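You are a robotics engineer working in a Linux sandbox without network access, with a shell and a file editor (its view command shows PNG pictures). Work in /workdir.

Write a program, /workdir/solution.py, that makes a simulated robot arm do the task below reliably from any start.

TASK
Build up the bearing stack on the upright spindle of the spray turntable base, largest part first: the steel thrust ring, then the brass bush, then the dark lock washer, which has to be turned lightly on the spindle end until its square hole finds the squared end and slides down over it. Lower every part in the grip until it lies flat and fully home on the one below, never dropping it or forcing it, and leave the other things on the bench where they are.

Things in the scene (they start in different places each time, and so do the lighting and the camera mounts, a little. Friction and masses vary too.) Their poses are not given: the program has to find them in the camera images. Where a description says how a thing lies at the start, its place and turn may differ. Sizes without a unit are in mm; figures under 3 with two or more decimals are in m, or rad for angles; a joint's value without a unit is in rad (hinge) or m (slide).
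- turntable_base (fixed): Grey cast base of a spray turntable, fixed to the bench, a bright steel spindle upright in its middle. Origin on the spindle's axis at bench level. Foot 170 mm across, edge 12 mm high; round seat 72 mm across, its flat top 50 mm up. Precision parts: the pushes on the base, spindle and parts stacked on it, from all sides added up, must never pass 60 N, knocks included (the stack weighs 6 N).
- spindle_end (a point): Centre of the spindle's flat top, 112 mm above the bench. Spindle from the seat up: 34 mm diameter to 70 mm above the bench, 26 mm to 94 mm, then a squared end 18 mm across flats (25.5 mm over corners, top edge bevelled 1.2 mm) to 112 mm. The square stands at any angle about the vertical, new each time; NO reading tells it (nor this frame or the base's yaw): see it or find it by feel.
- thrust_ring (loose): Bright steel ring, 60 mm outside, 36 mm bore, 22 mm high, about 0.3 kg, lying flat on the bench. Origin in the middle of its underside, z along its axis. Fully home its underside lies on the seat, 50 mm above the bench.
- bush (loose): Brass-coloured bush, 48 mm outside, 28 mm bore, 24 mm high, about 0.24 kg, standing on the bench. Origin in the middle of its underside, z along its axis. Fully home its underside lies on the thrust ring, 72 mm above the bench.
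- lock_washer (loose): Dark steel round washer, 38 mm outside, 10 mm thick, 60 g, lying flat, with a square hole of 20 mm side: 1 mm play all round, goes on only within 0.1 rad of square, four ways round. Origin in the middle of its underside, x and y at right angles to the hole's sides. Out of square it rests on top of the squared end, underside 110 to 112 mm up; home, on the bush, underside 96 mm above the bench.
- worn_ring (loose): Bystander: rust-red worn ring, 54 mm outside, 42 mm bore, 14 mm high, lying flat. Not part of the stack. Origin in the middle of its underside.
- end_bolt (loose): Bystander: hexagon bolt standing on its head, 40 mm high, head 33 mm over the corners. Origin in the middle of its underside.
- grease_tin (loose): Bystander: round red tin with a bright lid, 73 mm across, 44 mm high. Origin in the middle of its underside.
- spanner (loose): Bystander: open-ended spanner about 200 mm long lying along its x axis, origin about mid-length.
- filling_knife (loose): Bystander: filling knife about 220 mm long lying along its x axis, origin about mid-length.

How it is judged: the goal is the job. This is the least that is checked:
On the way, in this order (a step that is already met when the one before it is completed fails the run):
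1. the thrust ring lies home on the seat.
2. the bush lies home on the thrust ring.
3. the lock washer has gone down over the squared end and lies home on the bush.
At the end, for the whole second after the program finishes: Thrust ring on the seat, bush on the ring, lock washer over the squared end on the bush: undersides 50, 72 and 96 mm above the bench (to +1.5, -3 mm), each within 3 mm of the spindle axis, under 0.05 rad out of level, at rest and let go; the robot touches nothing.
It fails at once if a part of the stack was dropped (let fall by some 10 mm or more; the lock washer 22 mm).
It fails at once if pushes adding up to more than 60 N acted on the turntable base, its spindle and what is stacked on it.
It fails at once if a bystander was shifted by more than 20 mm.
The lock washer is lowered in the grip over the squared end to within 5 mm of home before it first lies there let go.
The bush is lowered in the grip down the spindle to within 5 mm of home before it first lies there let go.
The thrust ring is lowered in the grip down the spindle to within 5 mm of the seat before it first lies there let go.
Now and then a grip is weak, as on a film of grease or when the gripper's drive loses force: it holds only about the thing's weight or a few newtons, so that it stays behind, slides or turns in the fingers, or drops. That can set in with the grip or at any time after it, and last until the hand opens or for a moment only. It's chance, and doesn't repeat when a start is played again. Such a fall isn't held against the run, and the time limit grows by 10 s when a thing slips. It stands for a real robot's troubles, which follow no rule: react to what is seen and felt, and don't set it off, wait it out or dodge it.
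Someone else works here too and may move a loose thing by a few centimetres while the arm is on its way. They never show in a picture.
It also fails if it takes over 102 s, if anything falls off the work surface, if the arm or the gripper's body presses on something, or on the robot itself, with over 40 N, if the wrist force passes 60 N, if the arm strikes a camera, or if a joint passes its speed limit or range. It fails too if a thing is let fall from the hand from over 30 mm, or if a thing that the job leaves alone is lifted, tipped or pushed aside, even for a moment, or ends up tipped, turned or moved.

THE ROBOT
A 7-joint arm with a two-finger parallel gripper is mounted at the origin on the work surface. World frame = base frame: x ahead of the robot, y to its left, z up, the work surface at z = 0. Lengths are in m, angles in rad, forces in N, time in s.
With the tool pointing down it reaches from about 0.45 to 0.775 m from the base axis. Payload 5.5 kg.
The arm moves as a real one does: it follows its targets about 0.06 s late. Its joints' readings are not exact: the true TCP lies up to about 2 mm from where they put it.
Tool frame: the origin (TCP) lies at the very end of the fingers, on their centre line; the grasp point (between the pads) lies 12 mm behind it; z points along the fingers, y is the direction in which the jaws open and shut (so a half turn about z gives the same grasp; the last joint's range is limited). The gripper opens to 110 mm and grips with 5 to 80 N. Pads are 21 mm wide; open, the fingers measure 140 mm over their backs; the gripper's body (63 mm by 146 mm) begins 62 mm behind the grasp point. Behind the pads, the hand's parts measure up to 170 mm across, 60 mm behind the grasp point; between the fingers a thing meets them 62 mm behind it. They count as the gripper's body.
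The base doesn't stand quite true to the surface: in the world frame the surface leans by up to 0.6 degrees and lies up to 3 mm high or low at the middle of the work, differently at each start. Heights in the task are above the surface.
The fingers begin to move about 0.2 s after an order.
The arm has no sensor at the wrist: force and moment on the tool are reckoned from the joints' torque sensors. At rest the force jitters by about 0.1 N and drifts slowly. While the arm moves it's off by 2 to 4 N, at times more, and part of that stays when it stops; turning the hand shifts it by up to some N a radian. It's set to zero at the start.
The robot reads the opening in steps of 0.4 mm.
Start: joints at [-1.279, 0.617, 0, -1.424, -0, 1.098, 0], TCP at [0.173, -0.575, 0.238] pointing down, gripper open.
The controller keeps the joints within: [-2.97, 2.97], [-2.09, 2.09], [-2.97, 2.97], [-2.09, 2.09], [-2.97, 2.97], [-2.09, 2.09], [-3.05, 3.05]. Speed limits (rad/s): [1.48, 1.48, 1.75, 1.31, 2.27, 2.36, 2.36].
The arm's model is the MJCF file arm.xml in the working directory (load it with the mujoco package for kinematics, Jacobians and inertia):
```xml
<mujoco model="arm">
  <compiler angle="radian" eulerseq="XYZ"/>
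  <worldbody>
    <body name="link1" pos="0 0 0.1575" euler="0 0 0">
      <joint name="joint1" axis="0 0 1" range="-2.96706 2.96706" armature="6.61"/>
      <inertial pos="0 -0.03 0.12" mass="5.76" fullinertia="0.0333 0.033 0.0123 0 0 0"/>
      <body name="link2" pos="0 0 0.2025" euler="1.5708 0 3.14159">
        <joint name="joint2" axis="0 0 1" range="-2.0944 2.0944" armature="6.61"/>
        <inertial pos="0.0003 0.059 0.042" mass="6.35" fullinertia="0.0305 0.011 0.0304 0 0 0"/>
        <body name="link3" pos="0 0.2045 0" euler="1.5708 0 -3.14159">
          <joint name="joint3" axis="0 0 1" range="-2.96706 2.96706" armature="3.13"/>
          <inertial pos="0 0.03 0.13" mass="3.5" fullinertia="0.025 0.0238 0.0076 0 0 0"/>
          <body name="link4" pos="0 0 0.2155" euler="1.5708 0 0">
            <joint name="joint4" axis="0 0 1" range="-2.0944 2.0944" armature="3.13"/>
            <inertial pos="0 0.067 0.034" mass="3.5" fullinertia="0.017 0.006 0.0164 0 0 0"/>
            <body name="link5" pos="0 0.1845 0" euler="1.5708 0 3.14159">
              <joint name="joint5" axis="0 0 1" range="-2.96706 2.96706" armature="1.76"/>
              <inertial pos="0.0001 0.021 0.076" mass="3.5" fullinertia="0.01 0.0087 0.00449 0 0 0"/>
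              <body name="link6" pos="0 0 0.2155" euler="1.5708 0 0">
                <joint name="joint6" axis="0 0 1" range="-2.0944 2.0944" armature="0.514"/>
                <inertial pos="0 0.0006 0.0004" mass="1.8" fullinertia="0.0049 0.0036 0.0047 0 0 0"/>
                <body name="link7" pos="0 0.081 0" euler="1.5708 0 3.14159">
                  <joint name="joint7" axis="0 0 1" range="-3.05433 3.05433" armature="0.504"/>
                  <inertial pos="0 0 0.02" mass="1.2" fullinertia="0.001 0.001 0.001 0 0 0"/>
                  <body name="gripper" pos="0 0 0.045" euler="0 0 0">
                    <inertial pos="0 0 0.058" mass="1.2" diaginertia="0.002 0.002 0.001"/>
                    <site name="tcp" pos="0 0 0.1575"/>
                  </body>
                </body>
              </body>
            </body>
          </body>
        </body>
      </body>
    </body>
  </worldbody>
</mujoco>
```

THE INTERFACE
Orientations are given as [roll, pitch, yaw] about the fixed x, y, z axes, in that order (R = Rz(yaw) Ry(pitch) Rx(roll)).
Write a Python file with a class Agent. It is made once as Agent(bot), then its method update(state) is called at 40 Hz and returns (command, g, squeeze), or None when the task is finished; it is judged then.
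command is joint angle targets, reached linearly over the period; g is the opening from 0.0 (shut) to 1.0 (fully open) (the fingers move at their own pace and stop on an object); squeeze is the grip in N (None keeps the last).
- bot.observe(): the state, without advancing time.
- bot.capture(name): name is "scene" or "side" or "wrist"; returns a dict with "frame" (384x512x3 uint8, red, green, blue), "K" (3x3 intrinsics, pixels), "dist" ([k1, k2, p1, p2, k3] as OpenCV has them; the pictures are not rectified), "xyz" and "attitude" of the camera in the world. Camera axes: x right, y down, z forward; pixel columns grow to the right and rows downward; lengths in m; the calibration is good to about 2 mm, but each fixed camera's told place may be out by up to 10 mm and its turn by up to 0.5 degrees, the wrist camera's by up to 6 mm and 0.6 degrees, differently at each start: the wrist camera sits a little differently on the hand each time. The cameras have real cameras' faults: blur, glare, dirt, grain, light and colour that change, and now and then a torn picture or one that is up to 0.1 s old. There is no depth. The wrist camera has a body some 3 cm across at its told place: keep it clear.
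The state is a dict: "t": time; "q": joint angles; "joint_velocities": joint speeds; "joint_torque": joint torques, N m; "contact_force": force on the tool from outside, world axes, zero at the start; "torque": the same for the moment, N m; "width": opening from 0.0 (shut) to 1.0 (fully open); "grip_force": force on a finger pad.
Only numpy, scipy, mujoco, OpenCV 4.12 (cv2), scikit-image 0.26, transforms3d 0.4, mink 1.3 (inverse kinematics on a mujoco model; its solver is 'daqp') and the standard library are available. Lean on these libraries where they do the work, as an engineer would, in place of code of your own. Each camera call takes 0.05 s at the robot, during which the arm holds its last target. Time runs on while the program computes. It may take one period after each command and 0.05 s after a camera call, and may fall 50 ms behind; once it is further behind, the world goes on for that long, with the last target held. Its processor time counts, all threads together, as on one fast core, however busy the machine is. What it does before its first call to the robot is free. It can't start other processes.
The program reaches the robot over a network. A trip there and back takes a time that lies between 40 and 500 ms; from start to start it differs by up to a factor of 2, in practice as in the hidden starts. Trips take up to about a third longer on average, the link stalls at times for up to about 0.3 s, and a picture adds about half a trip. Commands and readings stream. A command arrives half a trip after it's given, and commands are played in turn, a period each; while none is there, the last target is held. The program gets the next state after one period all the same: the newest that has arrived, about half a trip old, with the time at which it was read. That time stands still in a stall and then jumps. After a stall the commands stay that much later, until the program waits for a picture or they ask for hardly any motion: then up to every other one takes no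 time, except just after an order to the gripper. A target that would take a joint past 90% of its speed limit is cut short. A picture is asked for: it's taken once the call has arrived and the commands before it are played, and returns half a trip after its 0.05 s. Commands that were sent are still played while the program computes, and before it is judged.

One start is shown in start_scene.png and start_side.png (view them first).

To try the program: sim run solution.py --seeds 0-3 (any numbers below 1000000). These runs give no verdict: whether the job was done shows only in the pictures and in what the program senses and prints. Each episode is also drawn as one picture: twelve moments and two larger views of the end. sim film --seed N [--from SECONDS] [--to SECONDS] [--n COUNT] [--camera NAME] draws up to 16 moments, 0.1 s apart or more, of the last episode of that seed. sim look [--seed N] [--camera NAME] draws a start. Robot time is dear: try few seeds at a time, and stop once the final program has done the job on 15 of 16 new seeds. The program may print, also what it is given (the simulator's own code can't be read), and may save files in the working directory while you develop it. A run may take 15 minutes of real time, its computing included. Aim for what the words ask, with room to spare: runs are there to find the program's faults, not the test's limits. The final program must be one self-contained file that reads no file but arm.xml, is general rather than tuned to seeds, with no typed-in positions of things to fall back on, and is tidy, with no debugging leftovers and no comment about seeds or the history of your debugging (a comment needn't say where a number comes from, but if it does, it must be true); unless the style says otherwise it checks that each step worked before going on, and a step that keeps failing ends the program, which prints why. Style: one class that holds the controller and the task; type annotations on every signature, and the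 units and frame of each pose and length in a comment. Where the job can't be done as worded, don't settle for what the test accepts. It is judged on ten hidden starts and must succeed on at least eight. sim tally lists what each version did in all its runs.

View /workdir/start_scene.png

View /workdir/start_side.png

```bash
cd /workdir; ls -la; sim --help; sim run --help; sim look --help; sim film --help; nproc; python -V
```

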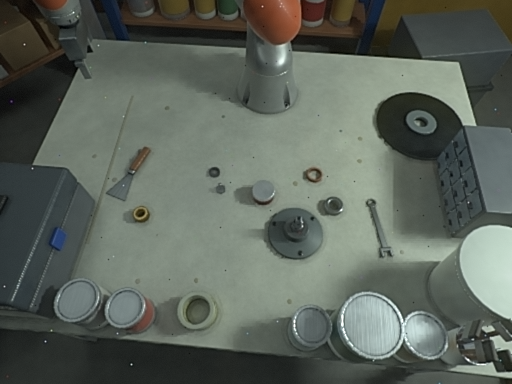

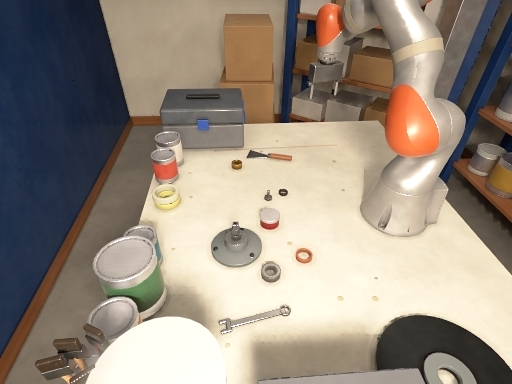

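```text
total 500
drwxr-xr-x  3 agent agent   4096 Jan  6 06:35 .
drwxr-xr-x 23 root  root    4096 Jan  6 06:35 ..
-rw-r--r--  1 agent agent   2241 Jan  1  1970 arm.xml
drwxr-xr-x  2 agent agent   4096 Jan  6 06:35 pics
-rw-r--r--  1 agent agent 244059 Jan  1  1970 start_scene.png
-rw-r--r--  1 agent agent 246022 Jan  1  1970 start_side.png
usage: sim [-h] {run,look,film,tally} ...

positional arguments:
  {run,look,film,tally}

options:
  -h, --help            show this help message and exit
usage: sim run [-h] [--seeds SEEDS] [--film] program

positional arguments:
  program

options:
  -h, --help     show this help message and exit
  --seeds SEEDS
  --film
usage: sim look [-h] [--seed SEED] [--camera CAMERA]

options:
  -h, --help       show this help message and exit
  --seed SEED
  --camera CAMERA
usage: sim film [-h] [--seed SEED] [--from START] [--to STOP] [--n N]
                [--camera CAMERA]

options:
  -h, --help       show this help message and exit
  --seed SEED
  --from START
  --to STOP
  --n N
  --camera CAMERA
4
Python 3.13.15
```

```bash
cd /workdir; for s in 1 2 3 4 5 6; do sim look --seed $s --camera scene; done; sim look --seed 1 --camera wrist; sim look --seed 1; ls pics; sim tally
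```

```text
picture: /workdir/pics/look_1.png
picture: /workdir/pics/look_2.png
picture: /workdir/pics/look_3.png
picture: /workdir/pics/look_4.png
picture: /workdir/pics/look_5.png
picture: /workdir/pics/look_6.png
picture: /workdir/pics/look_7.png
picture: /workdir/pics/look_8.png
look_1.png
look_2.png
look_3.png
look_4.png
look_5.png
look_6.png
look_7.png
look_8.png
no runs yet
```

```bash
cd /workdir; python -c "
import cv2,numpy as np
im=[cv2.imread(f'pics/look_{i}.png') for i in range(1,9)]
print([i.shape for i in im])
cv2.imwrite('m.png',np.vstack([np.hstack(im[:3]),np.hstack(im[3:6])]))
"
```

View /workdir/m.png

View /workdir/pics/look_7.png

```text
[(384, 512, 3), (384, 512, 3), (384, 512, 3), (384, 512, 3), (384, 512, 3), (384, 512, 3), (384, 512, 3), (384, 512, 3)]
```

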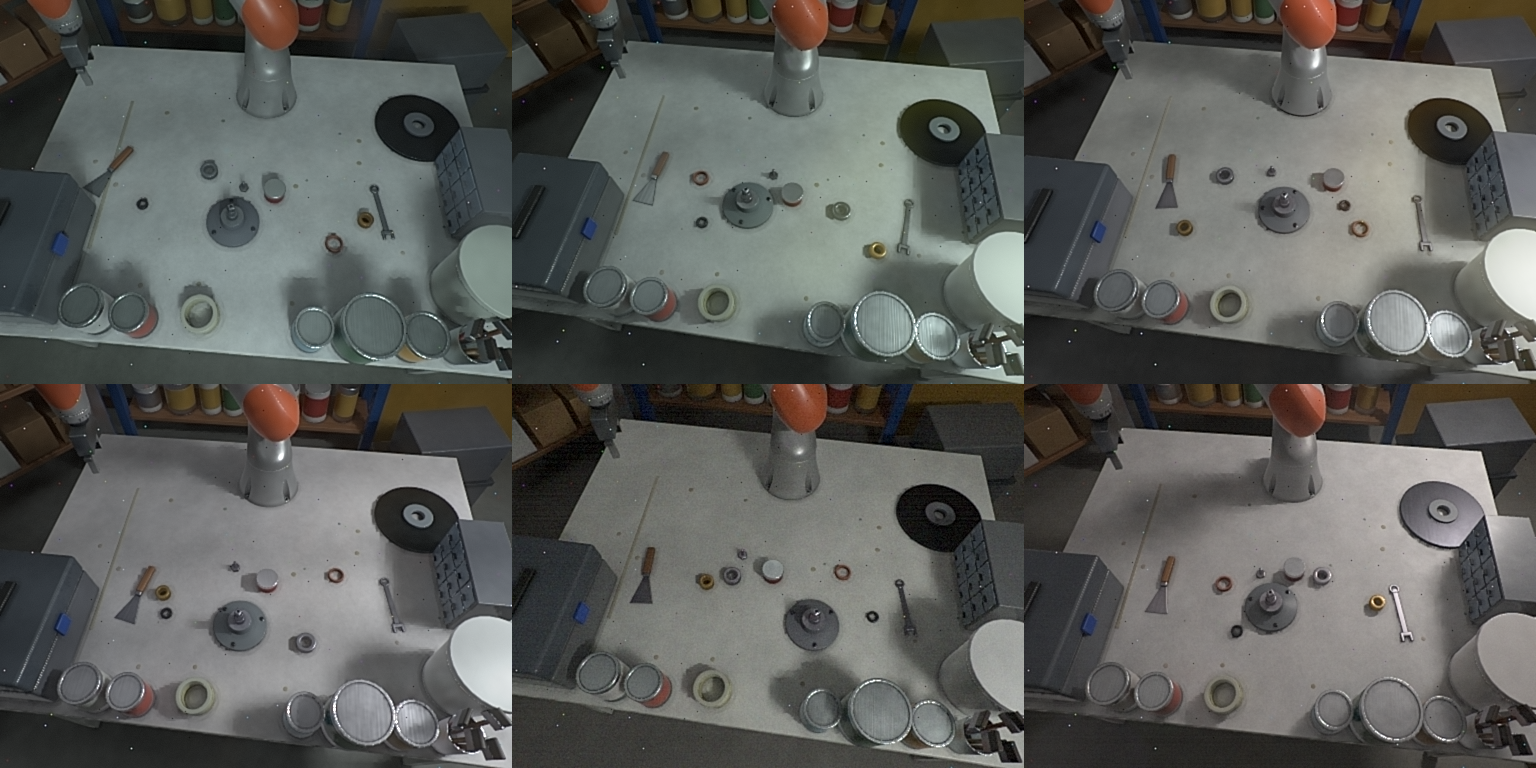

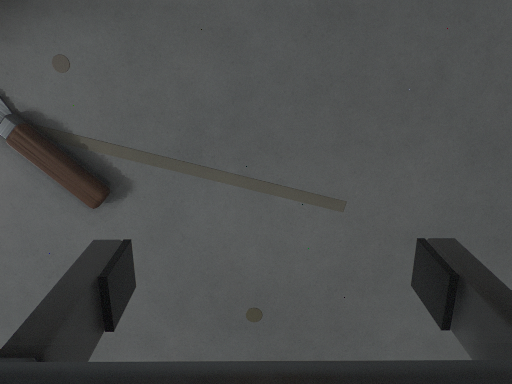

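```bash
cd /workdir; mkdir -p data; cat > probe.py <<'E'
import numpy as np, mujoco, pickle, time, os
from scipy.spatial.transform import Rotation as Rot
class Agent:
    def __init__(s,bot):
        s.bot=bot; s.m=mujoco.MjModel.from_xml_path('arm.xml'); s.d=mujoco.MjData(s.m)
        s.st=bot.observe(); s.q=np.array(s.st['q']); s.g=1.0; s.log=[]; s.pics=[]; s.gen=s.run()
    def fk(s,q):
        s.d.qpos[:]=q; mujoco.mj_kinematics(s.m,s.d); mujoco.mj_comPos(s.m,s.d)
        return s.d.site_xpos[0].copy(), s.d.site_xmat[0].reshape(3,3).copy()
    def ik(s,p,R,q):
        q=q.copy()
        for i in range(20):
            p0,R0=s.fk(q); e=np.r_[p-p0,Rot.from_matrix(R@R0.T).as_rotvec()]
            if np.abs(e).max()<1e-6: break
            J=np.zeros((6,7)); mujoco.mj_jacSite(s.m,s.d,J[:3],J[3:],0); J[:,2]=0
            q+=J.T@np.linalg.solve(J@J.T+1e-5*np.eye(6),e)
        return q
    def go(s,p,yaw,T):
        R=Rot.from_euler('xyz',[np.pi,0,yaw]).as_matrix()
        q1=s.q.copy(); q1[0]=np.arctan2(p[1],p[0]); q1=s.ik(np.array(p),R,q1); q0=s.q.copy(); n=int(T*40)
        print(q1.round(2))
        for i in range(1,n+1):
            u=i/n; s.q=q0+(q1-q0)*(3*u*u-2*u**3); yield
        for i in range(12): yield
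    def cap(s,n):
        t0=s.bot.observe()['t']
        c=s.bot.capture(n); st=s.bot.observe(); c=dict(c); c['name']=n; c['st']=st; c['qc']=s.q.copy(); s.pics.append(c)
        p,R=s.fk(st['q']); Rc=Rot.from_euler('xyz',c['attitude']).as_matrix()
        print(n,t0,st['t'],np.round(c['xyz'],4),np.round(c['attitude'],4))
        if n=='wrist': print('  rel',(R.T@(c['xyz']-p)).round(5),Rot.from_matrix(R.T@Rc).as_euler('xyz').round(4), (s.q-st['q']).round(5))
        if len(s.pics)<4: print(c['K'],c['dist'])
    def run(s):
        print(s.st); p,R=s.fk(s.q); print(p,Rot.from_matrix(R).as_euler('xyz'))
        for n in('scene','side','wrist'): s.cap(n); yield
        for a in(-0.45,0,0.45):
            yield from s.go([.55*np.cos(a),.55*np.sin(a),.3],a+np.pi,1.5); s.cap('wrist')
        for a in(0.35,0,-0.35):
            yield from s.go([.55*np.cos(a),.55*np.sin(a),.16],a+np.pi,1.5); s.cap('wrist')
        s.g=0.5
        for i in range(40): yield
        s.cap('wrist')
        s.g=0.0
        for i in range(40): yield
        s.cap('wrist')
        pickle.dump((s.pics,s.log),open(f'data/probe_{int(time.time()*1000)}.pk','wb'))
    def update(s,st):
        s.st=st; s.log.append((st,s.q.copy(),s.g))
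        try: next(s.gen)
        except StopIteration: return None
        return s.q,s.g,40
E
sim run probe.py --seeds 1-2; ls data
```

```text
seed 1: ran (16.93 s)
  peaks (forces smoothed over 0.04 s; joint_speed as a share of its limit): {'wrist_N': 10.32, 'joint_speed': 0.56}
  printed:
    {'t': 0.0, 'q': array([-1.27899977e+00,  6.17300846e-01,  1.65762374e-07, -1.42440058e+00,
            3.44115450e-07,  1.09829982e+00, -5.43559586e-07]), 'joint_velocities': array([-0.00059435, -0.00015835,  0.00095673,  0.00096721,  0.00029511,
            0.00111397,  0.000477  ]), 'joint_torque': array([ 4.93227644e-01, -5.99812299e+01, -2.35886249e-01,  2.47492424e+01,
           -6.01714217e-01, -9.53571705e-03,  5.05861090e-03]), 'contact_force': array([0., 0., 0.]), 'torque': array([ 0.00295481, -0.00676048,  0.00200016]), 'grip_force': 0.0, 'width': 1.0015203619909503}
    [ 0.17261062 -0.5746606   0.23750774] [3.14159027e+00 1.58875584e-03 1.86259304e+00]
    scene 0.0 0.175 [1.0452 0.0306 1.0195] [-2.6163 -0.0077  1.6472]
    [[351.616   0.    255.5  ]
     [  0.    351.616 191.5  ]
     [  0.      0.      1.   ]] [-0.05  0.06  0.    0.    0.  ]
    side 0.2 0.4833 [0.5883 0.8859 0.8021] [-2.2369  0.0076  3.045 ]
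    [[317.84   0.   258.06]
     [  0.   317.84 197.66]
     [  0.     0.     1.  ]] [0.0292 0.     0.     0.     0.    ]
    wrist 0.4917 0.7917 [ 0.2064 -0.6452  0.3765] [ 2.8386e+00  8.0000e-04 -2.8502e+00]
      rel [-0.07751  0.01205 -0.13885] [-3.0460e-01 -8.0000e-04 -1.5704e+00] [ 0. -0.  0. -0.  0.  0. -0.]
    [[391.672   0.    253.028]
     [  0.    391.672 173.652]
     [  0.      0.      1.   ]] [0. 0. 0. 0. 0.]
    [-0.45  0.45  0.   -1.52 -0.    1.17  0.  ]
    wrist 2.6083 2.85 [ 0.5703 -0.2621  0.4389] [ 2.8370e+00  8.0000e-04 -2.0212e+00]
      rel [-0.07751  0.01206 -0.13885] [-3.0460e-01 -8.0000e-04 -1.5704e+00] [-0.  0. -0. -0. -0.  0.  0.]
    [ 0.    0.45  0.   -1.52 -0.    1.17  0.  ]
    wrist 4.6583 4.9083 [0.6275 0.0121 0.4388] [ 2.8370e+00  8.0000e-04 -1.5712e+00]
      rel [-0.07751  0.01205 -0.13885] [-3.0460e-01 -8.0000e-04 -1.5704e+00] [-0.  0.  0.  0.  0. -0. -0.]
    [ 0.45  0.45  0.   -1.52 -0.    1.17  0.  ]
    wrist 6.7083 6.925 [0.5598 0.2838 0.4388] [ 2.8370e+00  8.0000e-04 -1.1212e+00]
      rel [-0.07751  0.01206 -0.13885] [-3.0460e-01 -8.0000e-04 -1.5704e+00] [ 0. -0.  0. -0.  0. -0. -0.]
    [ 0.35  0.62  0.   -1.65 -0.    0.87  0.  ]
    wrist 8.7417 8.9833 [0.5853 0.2265 0.2988] [ 2.8370e+00  8.0000e-04 -1.2212e+00]
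      rel [-0.07751  0.01205 -0.13885] [-3.0460e-01 -8.0000e-04 -1.5704e+00] [ 0. -0. -0. -0.  0. -0.  0.]
    [ 0.    0.62  0.   -1.65 -0.    0.87  0.  ]
    wrist 10.7667 11.025 [0.6275 0.012  0.2988] [ 2.8370e+00  8.0000e-04 -1.5712e+00]
      rel [-0.07751  0.01205 -0.13885] [-3.0460e-01 -8.0000e-04 -1.5704e+00] [ 0.  0. -0.  0. -0.  0. -0.]
    [-0.35  0.62  0.   -1.65 -0.    0.87  0.  ]
    wrist 12.8167 13.075 [ 0.5936 -0.2039  0.2988] [ 2.8370e+00  8.0000e-04 -1.9212e+00]
      rel [-0.07751  0.01205 -0.13885] [-3.0460e-01 -8.0000e-04 -1.5704e+00] [ 0. -0. -0. -0.  0.  0. -0.]
    wrist 14.0667 14.3083 [ 0.5936 -0.2039  0.2988] [ 2.8370e+00  8.0000e-04 -1.9212e+00]
      rel [-0.07751  0.01205 -0.13885] [-3.0460e-01 -8.0000e-04 -1.5704e+00] [-0. -0.  0.  0.  0.  0. -0.]
    wrist 15.3167 15.5333 [ 0.5936 -0.2039  0.2988] [ 2.8370e+00  8.0000e-04 -1.9212e+00]
      rel [-0.07751  0.01205 -0.13885] [-3.0460e-01 -8.0000e-04 -1.5704e+00] [-0.  0. -0. -0. -0. -0.  0.]
seed 2: ran (16.9 s)
  peaks (forces smoothed over 0.04 s; joint_speed as a share of its limit): {'wrist_N': 6.06, 'joint_speed': 0.56}; upsets: ['thrust_ring was moved 19 mm at 8.2 s']
  printed:
    {'t': 0.0, 'q': array([-1.27899793e+00,  6.17300833e-01,  1.03023711e-06, -1.42439939e+00,
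           -1.07159202e-06,  1.09830089e+00,  4.40803743e-07]), 'joint_velocities': array([ 2.60174254e-04,  1.69316545e-04,  5.68002337e-04, -2.39093744e-04,
            2.03677881e-04,  1.06250477e-03,  7.18224981e-05]), 'joint_torque': array([-2.15404914e-01, -5.98380544e+01, -5.88598387e-01,  2.48102764e+01,
           -6.42539919e-01, -2.57378806e-02, -7.83919883e-04]), 'contact_force': array([0., 0., 0.]), 'torque': array([ 0.00074416,  0.00388233, -0.00211446]), 'grip_force': 0.0, 'width': 1.0015203619909503}
    [ 0.17261187 -0.57466049  0.23750817] [3.14159103e+00 1.58888784e-03 1.86259525e+00]
    scene 0.0 0.2333 [1.0484 0.0524 1.049 ] [-2.6310e+00 -3.0000e-04  1.7108e+00]
    [[351.616   0.    255.5  ]
     [  0.    351.616 191.5  ]
     [  0.      0.      1.   ]] [-0.05  0.06  0.    0.    0.  ]
    side 0.2583 0.475 [0.5776 0.8861 0.8317] [-2.2543e+00  6.0000e-04  3.0889e+00]
    [[317.84   0.   258.06]
     [  0.   317.84 197.66]
     [  0.     0.     1.  ]] [0.0292 0.     0.     0.     0.    ]
    wrist 0.5 0.7167 [ 0.2064 -0.6452  0.3765] [ 2.8386e+00  8.0000e-04 -2.8502e+00]
      rel [-0.07751  0.01204 -0.13885] [-3.0460e-01 -8.0000e-04 -1.5704e+00] [ 0. -0.  0.  0. -0.  0.  0.]
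    [[391.672   0.    253.028]
     [  0.    391.672 173.652]
     [  0.      0.      1.   ]] [0. 0. 0. 0. 0.]
    [-0.45  0.45  0.   -1.52 -0.    1.17  0.  ]
    wrist 2.5583 2.7833 [ 0.5703 -0.2621  0.4389] [ 2.8370e+00  8.0000e-04 -2.0212e+00]
      rel [-0.07751  0.01205 -0.13885] [-3.0460e-01 -8.0000e-04 -1.5704e+00] [-0. -0.  0. -0.  0. -0. -0.]
    [ 0.    0.45  0.   -1.52 -0.    1.17  0.  ]
    wrist 4.575 4.925 [0.6275 0.012  0.4389] [ 2.8370e+00  8.0000e-04 -1.5712e+00]
      rel [-0.07751  0.01205 -0.13885] [-3.0460e-01 -8.0000e-04 -1.5704e+00] [ 0.  0.  0.  0. -0.  0. -0.]
    [ 0.45  0.45  0.   -1.52 -0.    1.17  0.  ]
    wrist 6.7583 7.0083 [0.5598 0.2838 0.4389] [ 2.8370e+00  8.0000e-04 -1.1212e+00]
      rel [-0.07751  0.01204 -0.13885] [-3.0460e-01 -8.0000e-04 -1.5704e+00] [-0. -0. -0.  0.  0.  0.  0.]
    [ 0.35  0.62  0.   -1.65 -0.    0.87  0.  ]
    wrist 8.8083 9.0417 [0.5853 0.2265 0.2988] [ 2.8370e+00  8.0000e-04 -1.2212e+00]
      rel [-0.07751  0.01204 -0.13885] [-3.0460e-01 -8.0000e-04 -1.5704e+00] [ 0. -0. -0.  0. -0. -0.  0.]
    [ 0.    0.62  0.   -1.65 -0.    0.87  0.  ]
    wrist 10.8333 11.0583 [0.6275 0.012  0.2989] [ 2.8370e+00  8.0000e-04 -1.5712e+00]
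      rel [-0.07751  0.01203 -0.13885] [-3.0460e-01 -8.0000e-04 -1.5704e+00] [ 0.  0.  0. -0.  0. -0. -0.]
    [-0.35  0.62  0.   -1.65 -0.    0.87  0.  ]
    wrist 12.8667 13.0833 [ 0.5936 -0.2039  0.2989] [ 2.8370e+00  8.0000e-04 -1.9212e+00]
      rel [-0.07751  0.01204 -0.13885] [-3.0460e-01 -8.0000e-04 -1.5704e+00] [ 0.  0. -0. -0. -0. -0. -0.]
    wrist 14.0917 14.3083 [ 0.5936 -0.2039  0.2989] [ 2.8370e+00  8.0000e-04 -1.9212e+00]
      rel [-0.07751  0.01204 -0.13885] [-3.0460e-01 -8.0000e-04 -1.5704e+00] [ 0. -0. -0. -0. -0. -0.  0.]
    wrist 15.3167 15.5417 [ 0.5936 -0.2039  0.2989] [ 2.8370e+00  8.0000e-04 -1.9212e+00]
      rel [-0.07751  0.01204 -0.13885] [-3.0460e-01 -8.0000e-04 -1.5704e+00] [-0.  0. -0. -0. -0. -0.  0.]
seed 1 drawn, picture: /workdir/pics/film_2_1.png
seed 2 drawn, picture: /workdir/pics/film_2_2.png
2 run
probe_1799217426008.pk
probe_1799217426159.pk
```

```bash
cd /workdir; python -c "
import cv2,numpy as np,pickle,glob
for k,f in enumerate(sorted(glob.glob('data/probe*'))):
  P,L=pickle.load(open(f,'rb'))
  im=[p['frame'][...,::-1] for p in P[2:]]
  cv2.imwrite(f'm{k}.png',np.vstack([np.hstack(im[1:4]),np.hstack(im[4:7]),np.hstack([im[0]]+im[7:9])]))
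import matplotlib
"
```

View /workdir/m0.png

View /workdir/m1.png

View /workdir/pics/film_2_1.png

```text
Traceback (most recent call last):
  File "<string>", line 7, in <module>
    import matplotlib
ModuleNotFoundError: No module named 'matplotlib'
```

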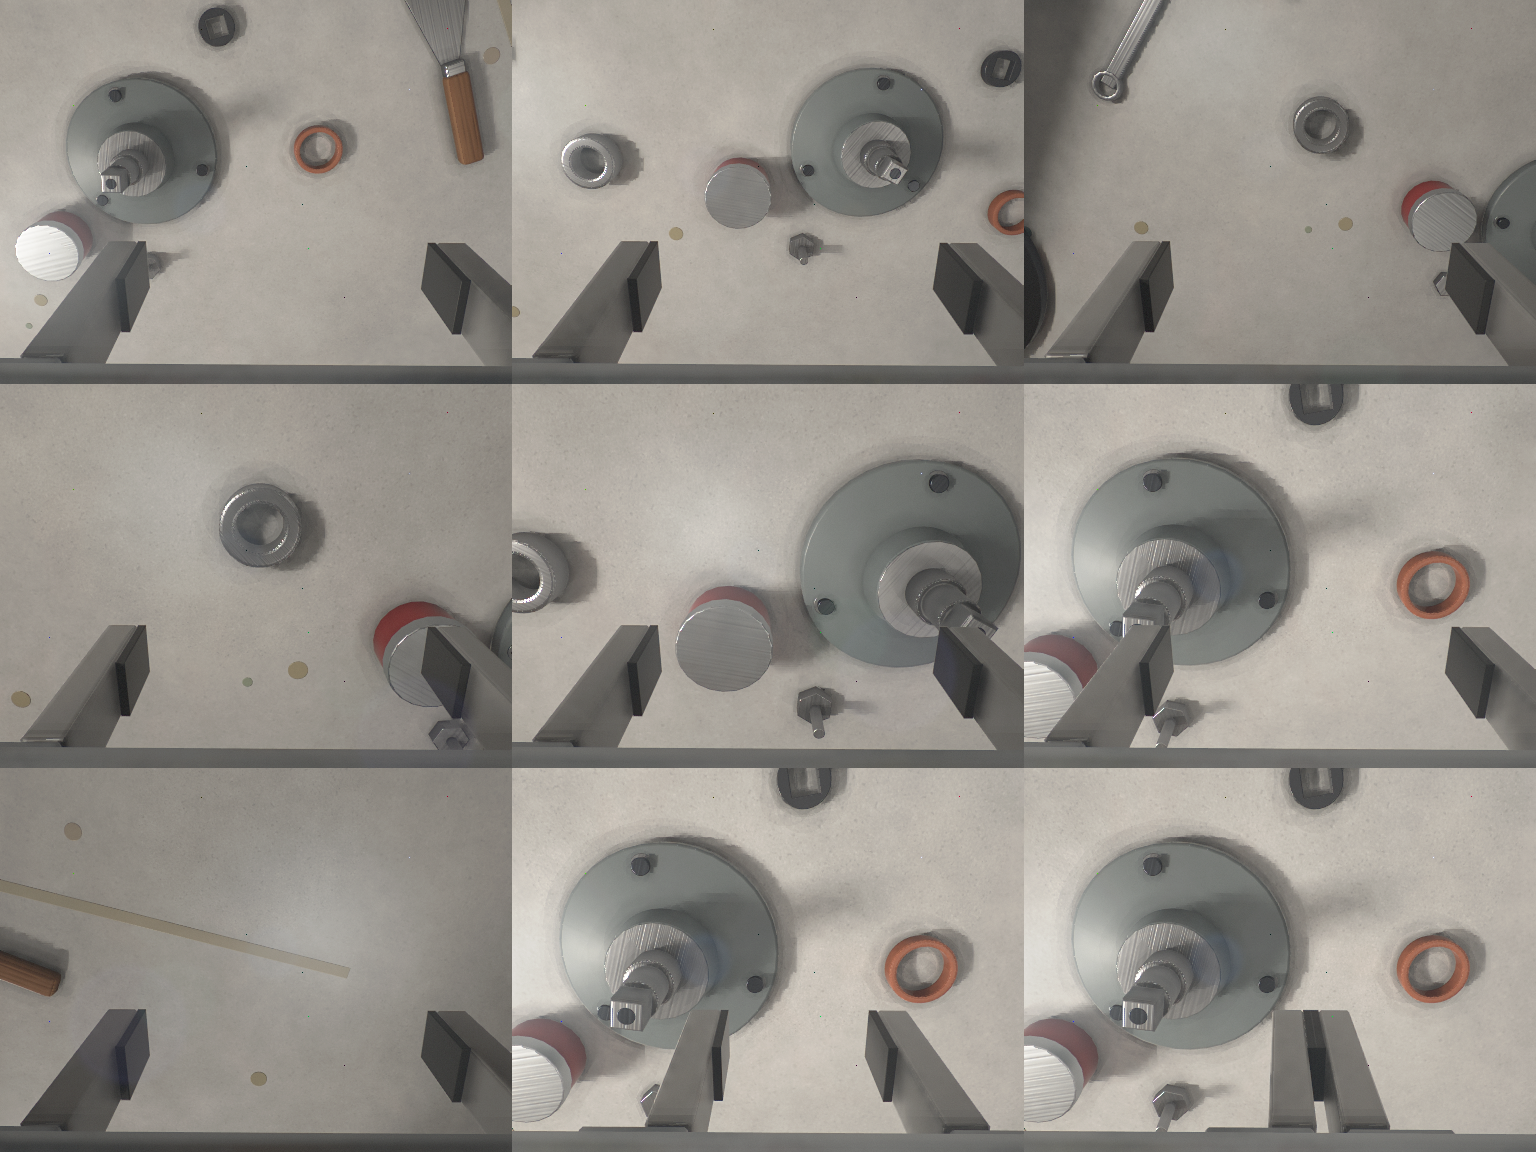

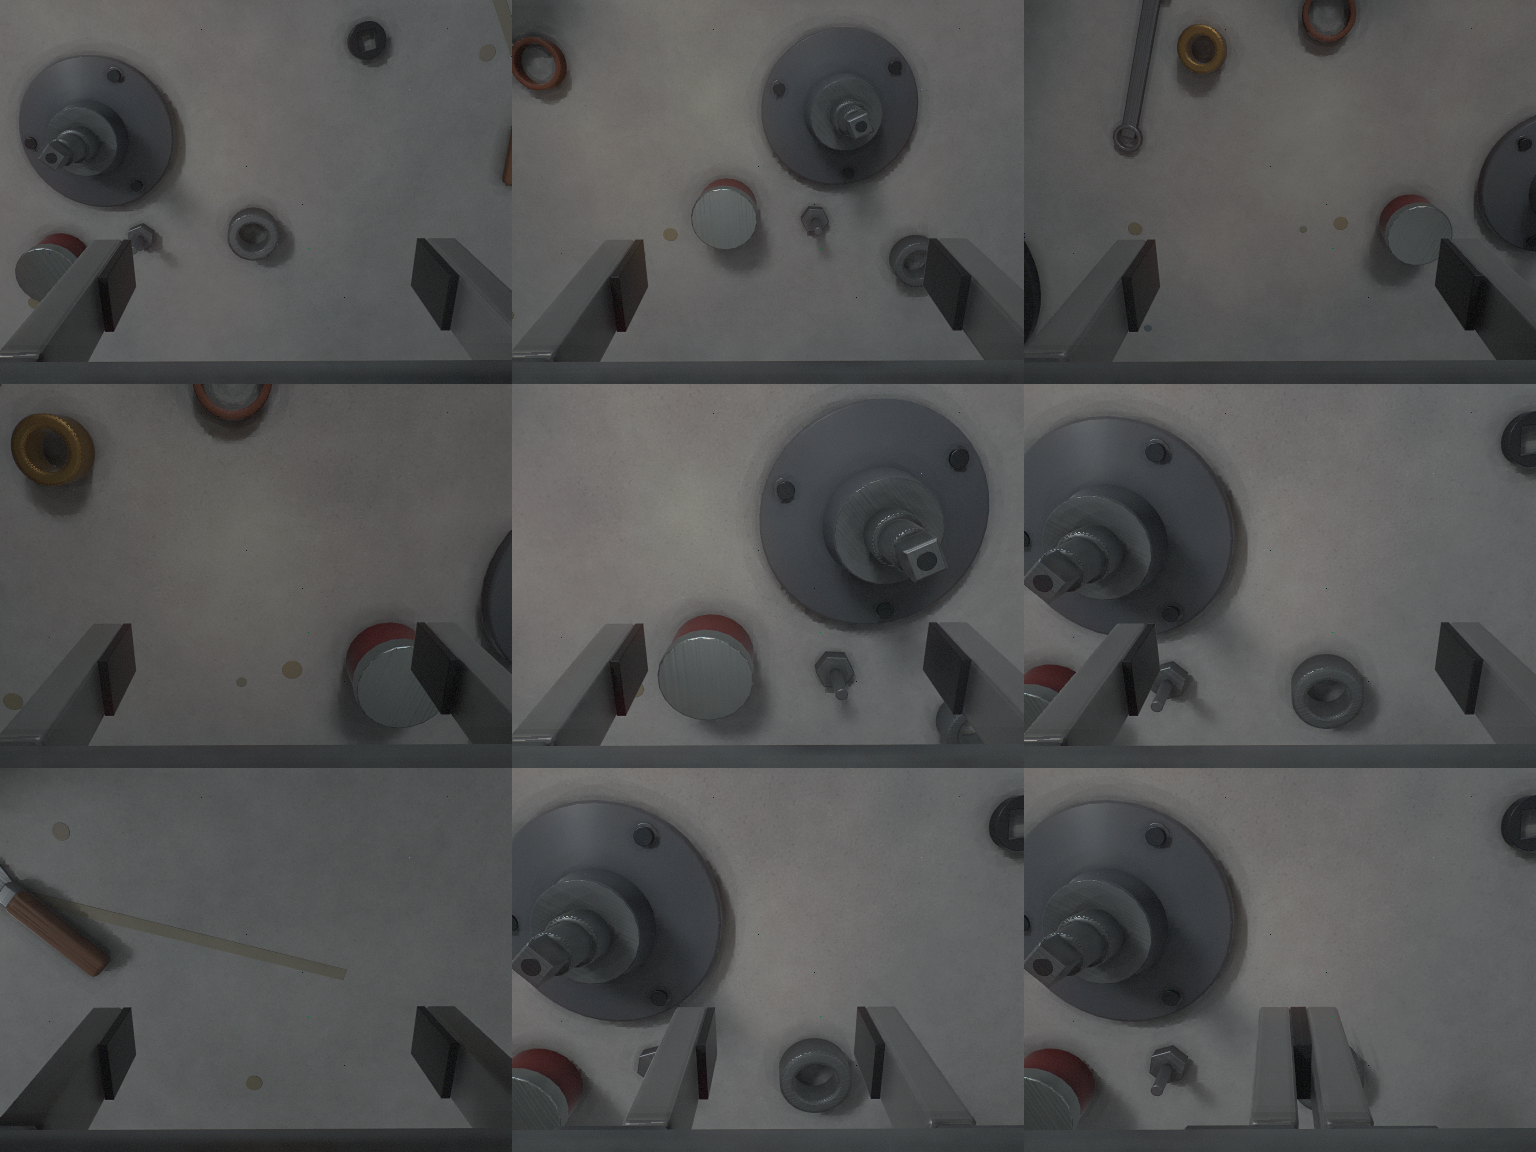

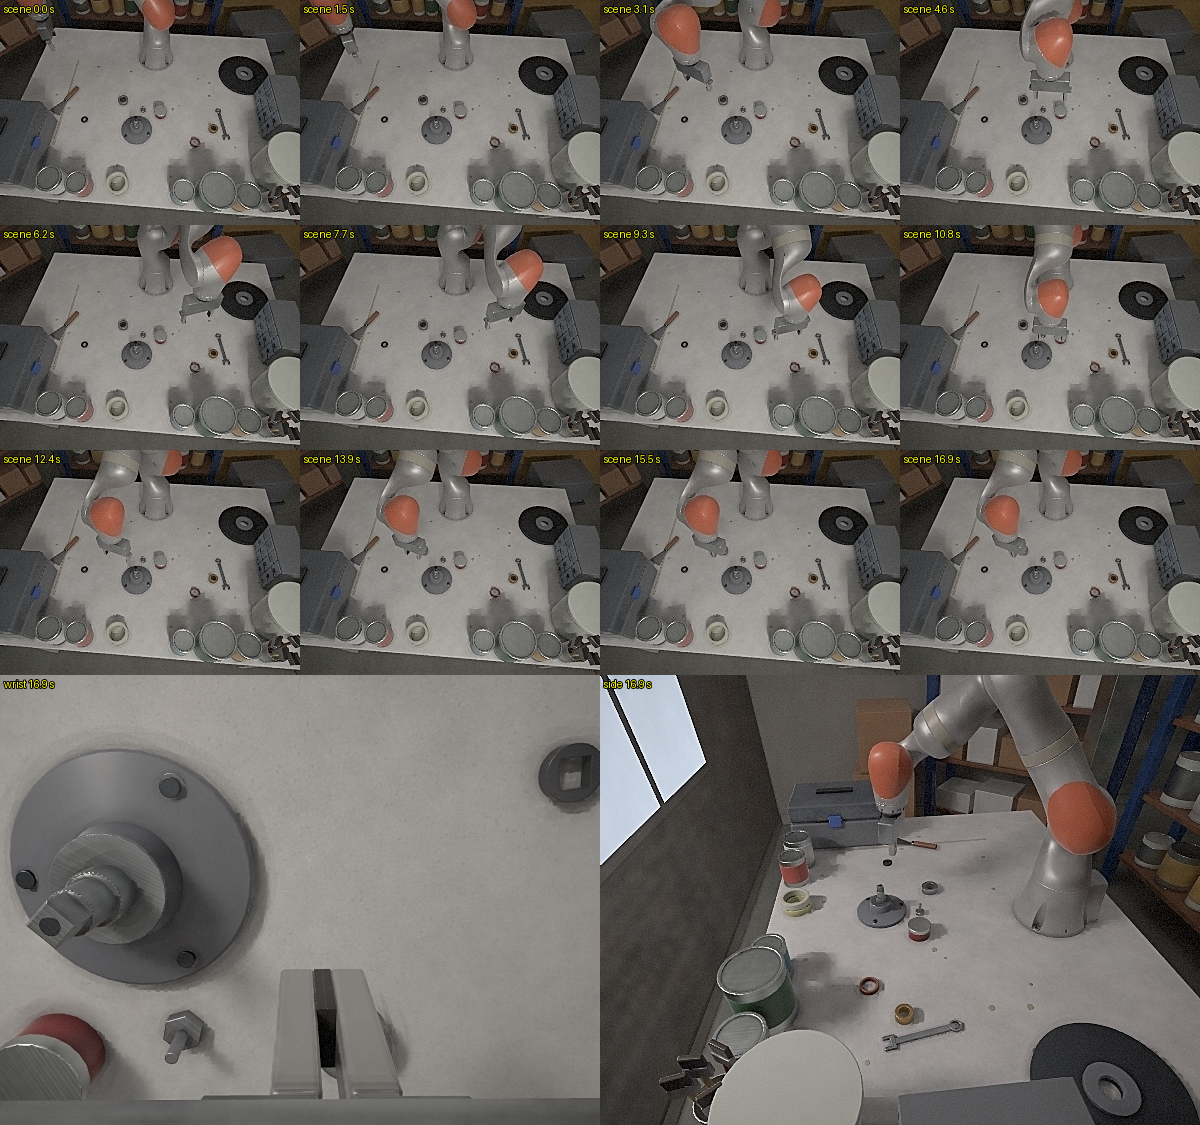

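```bash
cd /workdir; for s in $(seq 10 33); do sim look --seed $s --camera scene; done | sed 's/picture: //' > l.txt; python -c "
import cv2,numpy as np,pickle,glob
im=[cv2.imread(f.strip())[120:290,70:450] for f in open('l.txt')]
cv2.imwrite('m.png',np.vstack([np.hstack(im[i:i+4]) for i in range(0,24,4)]))
F=sorted(glob.glob('data/probe*'))
A=pickle.load(open(F[0],'rb'))[0];B=pickle.load(open(F[1],'rb'))[0]
def c(p,x,y,r=64,g=1): return cv2.resize(np.clip(p['frame'][y-r:y+r,x-r:x+r,::-1]*float(g),0,255).astype('u1'),(512,512),interpolation=cv2.INTER_CUBIC)
cv2.imwrite('m0.png',np.vstack([np.hstack([c(A[6],260,140),c(A[9],135,215),c(A[6],120,290)]),np.hstack([c(B[7],400,160,g=2),c(B[6],64,66,g=2),c(B[8],303,305,g=2)])]))
"
```

View /workdir/m.png

View /workdir/m0.png

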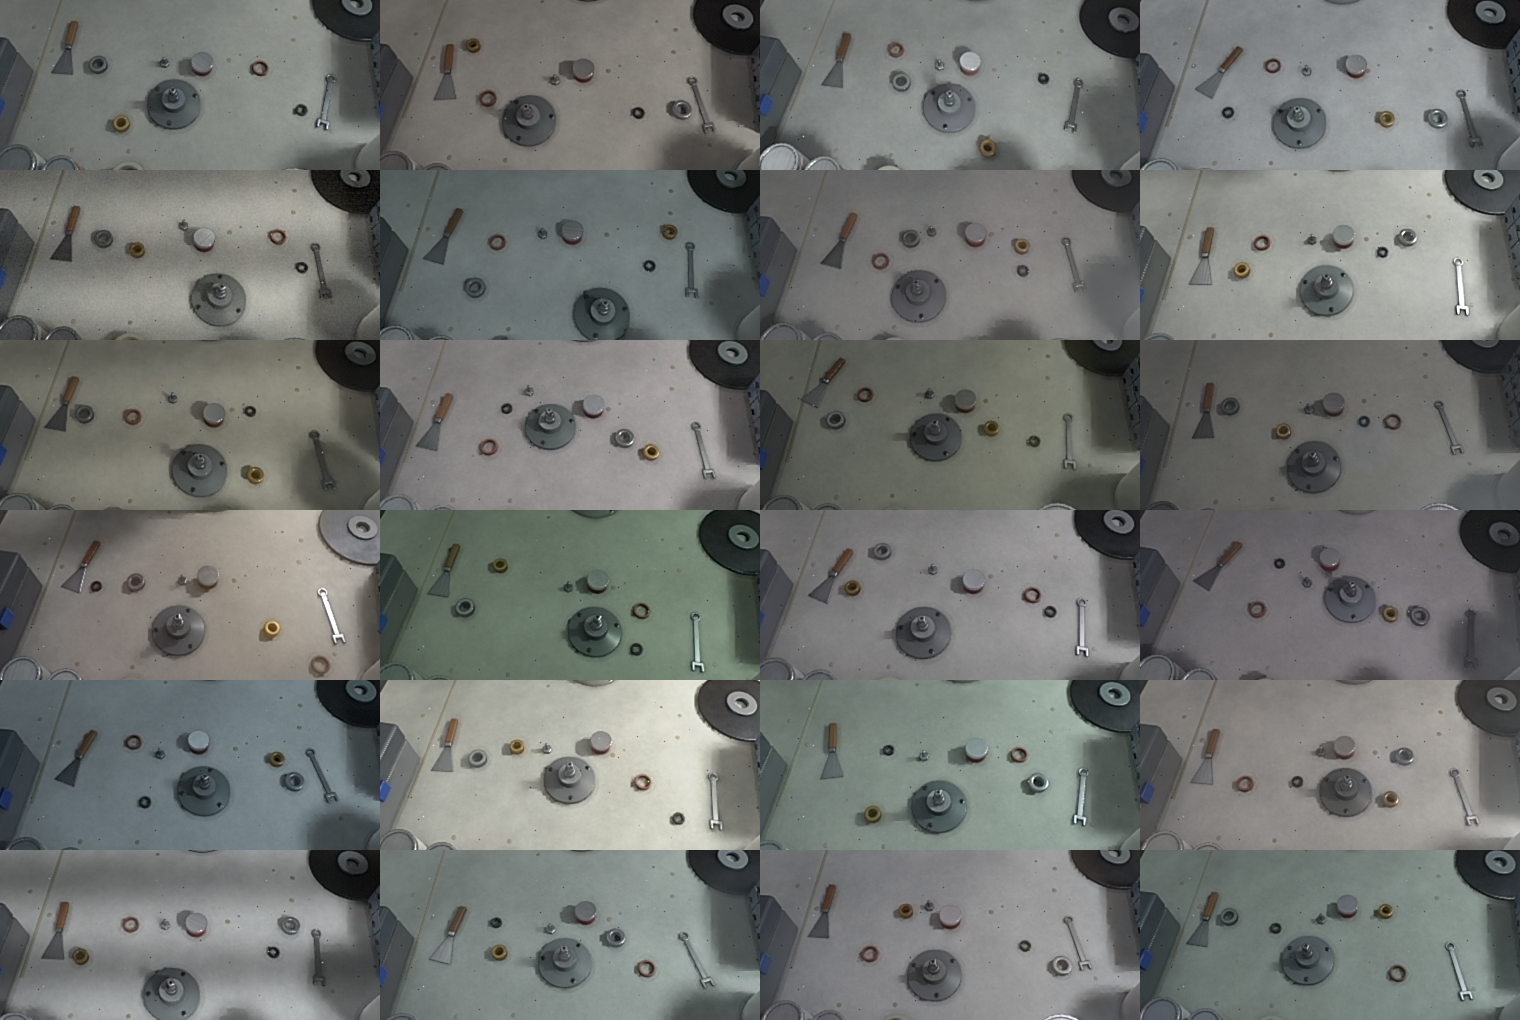

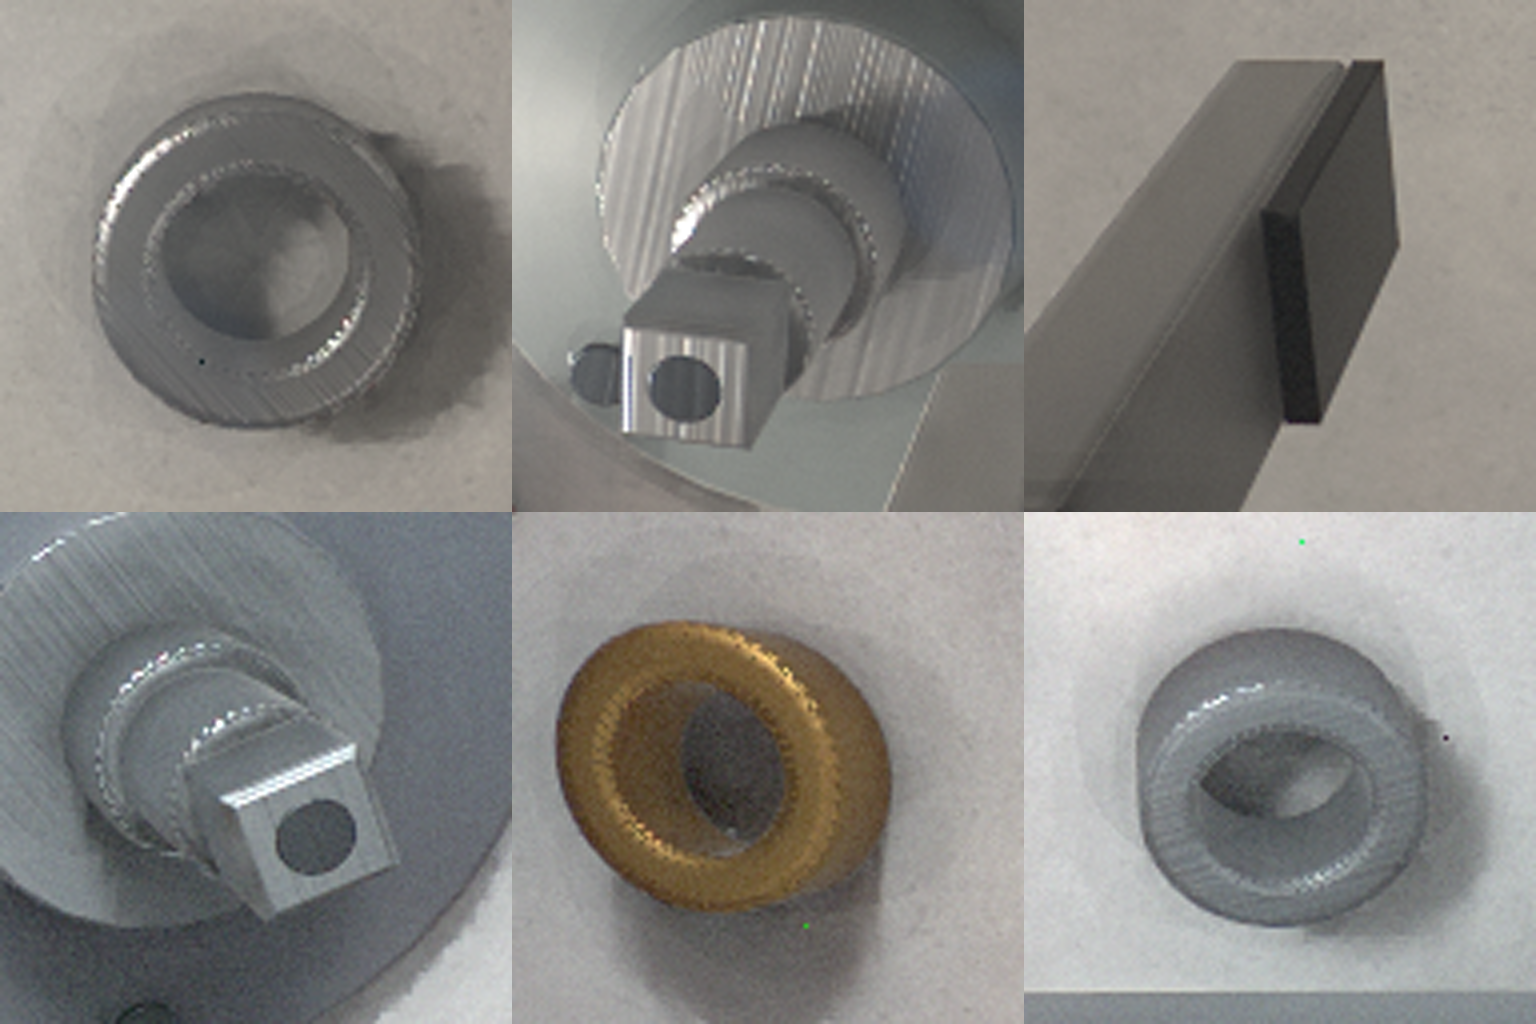

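```bash
cd /workdir; cat > vis.py <<'E'
import numpy as np, cv2, mujoco
from types import SimpleNamespace as Rec
from scipy.spatial.transform import Rotation as Rot
m=mujoco.MjModel.from_xml_path('arm.xml'); d=mujoco.MjData(m)
def fk(q):
    d.qpos[:]=q; mujoco.mj_kinematics(m,d); return d.site_xpos[0].copy(), d.site_xmat[0].reshape(3,3).copy()
def rect(c,z,centre,half,res):
    R=Rot.from_euler('xyz',c['attitude']).as_matrix(); p=np.array(c['xyz'])
    A=np.array([[res,0,centre[0]-half-p[0]],[0,res,centre[1]-half-p[1]],[0,0,z-p[2]]])
    n=int(2*half/res); return cv2.warpPerspective(c['frame'],c['K']@R.T@A,(n,n),flags=cv2.WARP_INVERSE_MAP|cv2.INTER_LINEAR)
def find(c,r,z):
    res=.00125; ce=np.array(c['xyz'][:2])-[.08,0]; im=rect(c,z,ce,.3,res)
    ok=cv2.erode((im.max(2)>0).astype('u1'),np.ones((9,9)))
    L=cv2.GaussianBlur(np.log(im.astype('f4')+10),(0,0),1)
    gx=cv2.Sobel(L,-1,1,0)/8; gy=cv2.Sobel(L,-1,0,1)/8
    a=(gx*gx-gy*gy).mean(2); b=(2*gx*gy).mean(2); e=np.hypot(a,b); w=ok/(e+.03**2)
    n=int(r/res)+6; Y,X=np.mgrid[-n:n+1,-n:n+1]; k=np.exp(-.5*((np.hypot(X,Y)-r/res)/1.5)**2); k/=k.sum(); t=2*np.arctan2(Y,X)
    S=cv2.filter2D(a*w,-1,k*np.cos(t))+cv2.filter2D(b*w,-1,k*np.sin(t))
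    out=[]
    for i in range(4):
        _,v,_,(x,y)=cv2.minMaxLoc(S); out.append((v,ce-.3+res*np.array([x,y]),im[y-n:y+n,x-n:x+n])); cv2.circle(S,(x,y),15,0,-1)
    return out
E
python -c "
from vis import *
import pickle,glob
for f in sorted(glob.glob('data/probe*')):
  P,L=pickle.load(open(f,'rb'))
  for c in P[3:6]:
    for n,r,z in(('base',.085,.006),('ring',.03,.011),('bush',.024,.012),('wash',.019,.005)):
      print(n,[(round(v,2),p.round(3).tolist()) for v,p,_ in find(c,r,z)[:3]])
  F=np.array([l[0]['contact_force'] for l in L]);t=np.array([l[0]['t'] for l in L])
  print(np.c_[t,F,[l[0]['width'] for l in L]][::14].round(2))
"
```

```text
base [(0.42, [0.524, -0.096]), (0.38, [0.524, -0.116]), (0.19, [0.303, -0.068])]
ring [(0.73, [0.444, -0.283]), (0.35, [0.617, -0.245]), (0.31, [0.51, -0.087])]
bush [(0.76, [0.44, -0.282]), (0.52, [0.609, -0.243]), (0.48, [0.444, -0.302])]
wash [(0.8, [0.608, -0.238]), (0.7, [0.444, -0.282]), (0.38, [0.368, -0.437])]
base [(0.44, [0.523, -0.104]), (0.18, [0.319, -0.218]), (0.16, [0.541, -0.102])]
ring [(0.53, [0.505, 0.216]), (0.42, [0.448, -0.28]), (0.37, [0.505, -0.119])]
bush [(0.62, [0.51, 0.212]), (0.46, [0.45, -0.272]), (0.45, [0.611, -0.238])]
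wash [(0.71, [0.505, 0.217]), (0.65, [0.609, -0.238]), (0.59, [0.399, -0.033])]
base [(0.16, [0.286, 0.389]), (0.15, [0.254, 0.239]), (0.13, [0.491, 0.336])]
ring [(0.54, [0.51, 0.208]), (0.47, [0.511, 0.189]), (0.34, [0.481, 0.051])]
bush [(0.48, [0.517, 0.211]), (0.45, [0.51, 0.181]), (0.36, [0.5, 0.204])]
wash [(0.5, [0.509, 0.205]), (0.43, [0.447, 0.43]), (0.26, [0.476, 0.043])]
[[ 0.    0.    0.    0.    1.  ]
 [ 1.03 -2.14 -2.74  1.22  1.  ]
 [ 1.37 -1.49 -2.96 -1.08  1.  ]
 [ 1.73 -0.19  0.86 -0.36  1.  ]
 [ 2.08  0.68  0.91  0.19  1.  ]
 [ 2.43  1.3   0.56  0.26  1.  ]
 [ 3.01  0.02 -2.14 -0.7   1.  ]
 [ 3.35  1.81 -1.28 -0.1   1.  ]
 [ 3.71 -0.19 -0.52 -0.34  1.  ]
 [ 4.06  1.53  0.35 -0.15  1.  ]
 [ 4.41  3.41  2.35  1.23  1.  ]
 [ 5.12  2.33  1.13  1.95  1.  ]
 [ 5.48 -0.46 -0.89  0.13  1.  ]
 [ 5.82 -0.41 -1.4   1.56  1.  ]
 [ 6.18 -0.33  1.78 -0.99  1.  ]
 [ 6.52 -2.82  0.34 -0.65  1.  ]
 [ 7.13 -0.92  0.55 -0.47  1.  ]
 [ 7.48 -2.21  1.53 -0.57  1.  ]
 [ 7.83  0.25  0.48  0.7   1.  ]
 [ 8.15 -0.83 -0.24 -0.11  1.  ]
 [ 8.53 -0.1  -0.13 -0.56  1.  ]
 [ 9.1  -0.07 -0.71 -0.28  1.  ]
 [ 9.47 -0.8   0.96  0.08  1.  ]
 [ 9.8  -0.58 -3.17 -0.36  1.  ]
 [10.17  0.28  0.15 -0.75  1.  ]
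 [10.5  -1.32 -0.56 -1.36  1.  ]
 [11.08  1.11  0.06 -0.53  1.  ]
 [11.44 -1.55 -4.96 -0.39  1.  ]
 [11.79  1.74  0.95  1.5   1.  ]
 [12.13 -0.02  0.99 -1.03  1.  ]
 [12.48 -0.22 -1.04 -1.72  1.  ]
 [12.83 -0.51 -0.78  0.75  1.  ]
 [13.42 -0.49 -0.96  0.69  0.98]
 [13.77 -0.38 -0.87  0.58  0.5 ]
 [14.34 -0.34 -0.82  0.54  0.5 ]
 [14.7  -0.32 -0.85  0.59  0.37]
 [15.04 -0.35 -0.8   0.63  0.  ]]
base [(0.53, [0.565, -0.062]), (0.36, [0.55, -0.075]), (0.23, [0.533, -0.028])]
ring [(0.62, [0.379, -0.167]), (0.36, [0.362, -0.181]), (0.36, [0.558, -0.041])]
bush [(0.68, [0.524, -0.373]), (0.55, [0.373, -0.166]), (0.47, [0.392, -0.176])]
wash [(0.78, [0.527, -0.375]), (0.71, [0.375, -0.167]), (0.51, [0.433, -0.046])]
base [(0.46, [0.568, -0.068]), (0.28, [0.549, -0.072]), (0.19, [0.415, 0.02])]
ring [(0.58, [0.606, 0.247]), (0.44, [0.386, -0.168]), (0.38, [0.62, 0.261])]
bush [(0.69, [0.614, 0.243]), (0.48, [0.393, -0.163]), (0.36, [0.595, 0.245])]
wash [(0.74, [0.614, 0.253]), (0.57, [0.431, -0.048]), (0.36, [0.384, -0.17])]
base [(0.15, [0.439, 0.008]), (0.14, [0.24, 0.256]), (0.14, [0.48, 0.316])]
ring [(0.48, [0.521, 0.355]), (0.45, [0.605, 0.251]), (0.33, [0.457, 0.065])]
bush [(0.75, [0.527, 0.356]), (0.59, [0.596, 0.251]), (0.47, [0.615, 0.25])]
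wash [(0.68, [0.527, 0.363]), (0.6, [0.399, 0.395]), (0.56, [0.607, 0.251])]
[[ 0.    0.    0.    0.    1.  ]
 [ 1.08 -2.32 -1.37  0.12  1.  ]
 [ 1.44 -1.86 -2.14 -1.37  1.  ]
 [ 1.79  0.58  2.46 -0.41  1.  ]
 [ 2.14  1.36  3.62 -0.82  1.  ]
 [ 2.49  1.55  5.99 -0.31  1.  ]
 [ 3.08 -0.72  2.39 -0.75  1.  ]
 [ 3.42  0.52  2.39 -0.35  1.  ]
 [ 3.77  0.9   5.63 -1.94  1.  ]
 [ 4.12  1.94  2.96 -0.27  1.  ]
 [ 4.47  0.75  3.49 -0.76  1.  ]
 [ 5.08  1.31  2.82 -0.87  1.  ]
 [ 5.42  0.92  2.32  0.3   1.  ]
 [ 5.76  2.44  3.13  0.55  1.  ]
 [ 6.13  0.09  5.63 -1.05  1.  ]
 [ 6.48  2.34  5.37 -1.06  1.  ]
 [ 7.04  2.6   5.68 -0.17  1.  ]
 [ 7.41  0.02  4.98  1.76  1.  ]
 [ 7.76  2.1   5.18  2.51  1.  ]
 [ 8.11  1.47  4.76  0.79  1.  ]
 [ 8.47 -0.09  4.98  0.07  1.  ]
 [ 9.04  0.    5.39  0.76  1.  ]
 [ 9.41  0.34  6.31 -1.14  1.  ]
 [ 9.76  0.42  4.98  0.18  1.  ]
 [10.11  1.1   3.9   0.78  1.  ]
 [10.46  2.99  4.28  0.79  1.  ]
 [11.04  2.54  4.02 -0.67  1.  ]
 [11.39  3.11  5.23  0.58  1.  ]
 [11.74  2.65  5.11 -0.97  1.  ]
 [12.07  2.22  2.37  1.14  1.  ]
 [12.45  0.92  2.92  0.9   1.  ]
 [12.8   0.67  4.55  1.22  1.  ]
 [13.39  0.94  4.45  1.23  1.  ]
 [13.75  0.94  4.46  1.21  0.5 ]
 [14.33  0.94  4.41  1.14  0.5 ]
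 [14.68  0.93  4.52  1.05  0.49]
 [15.03  0.92  4.53  1.15  0.  ]]
```

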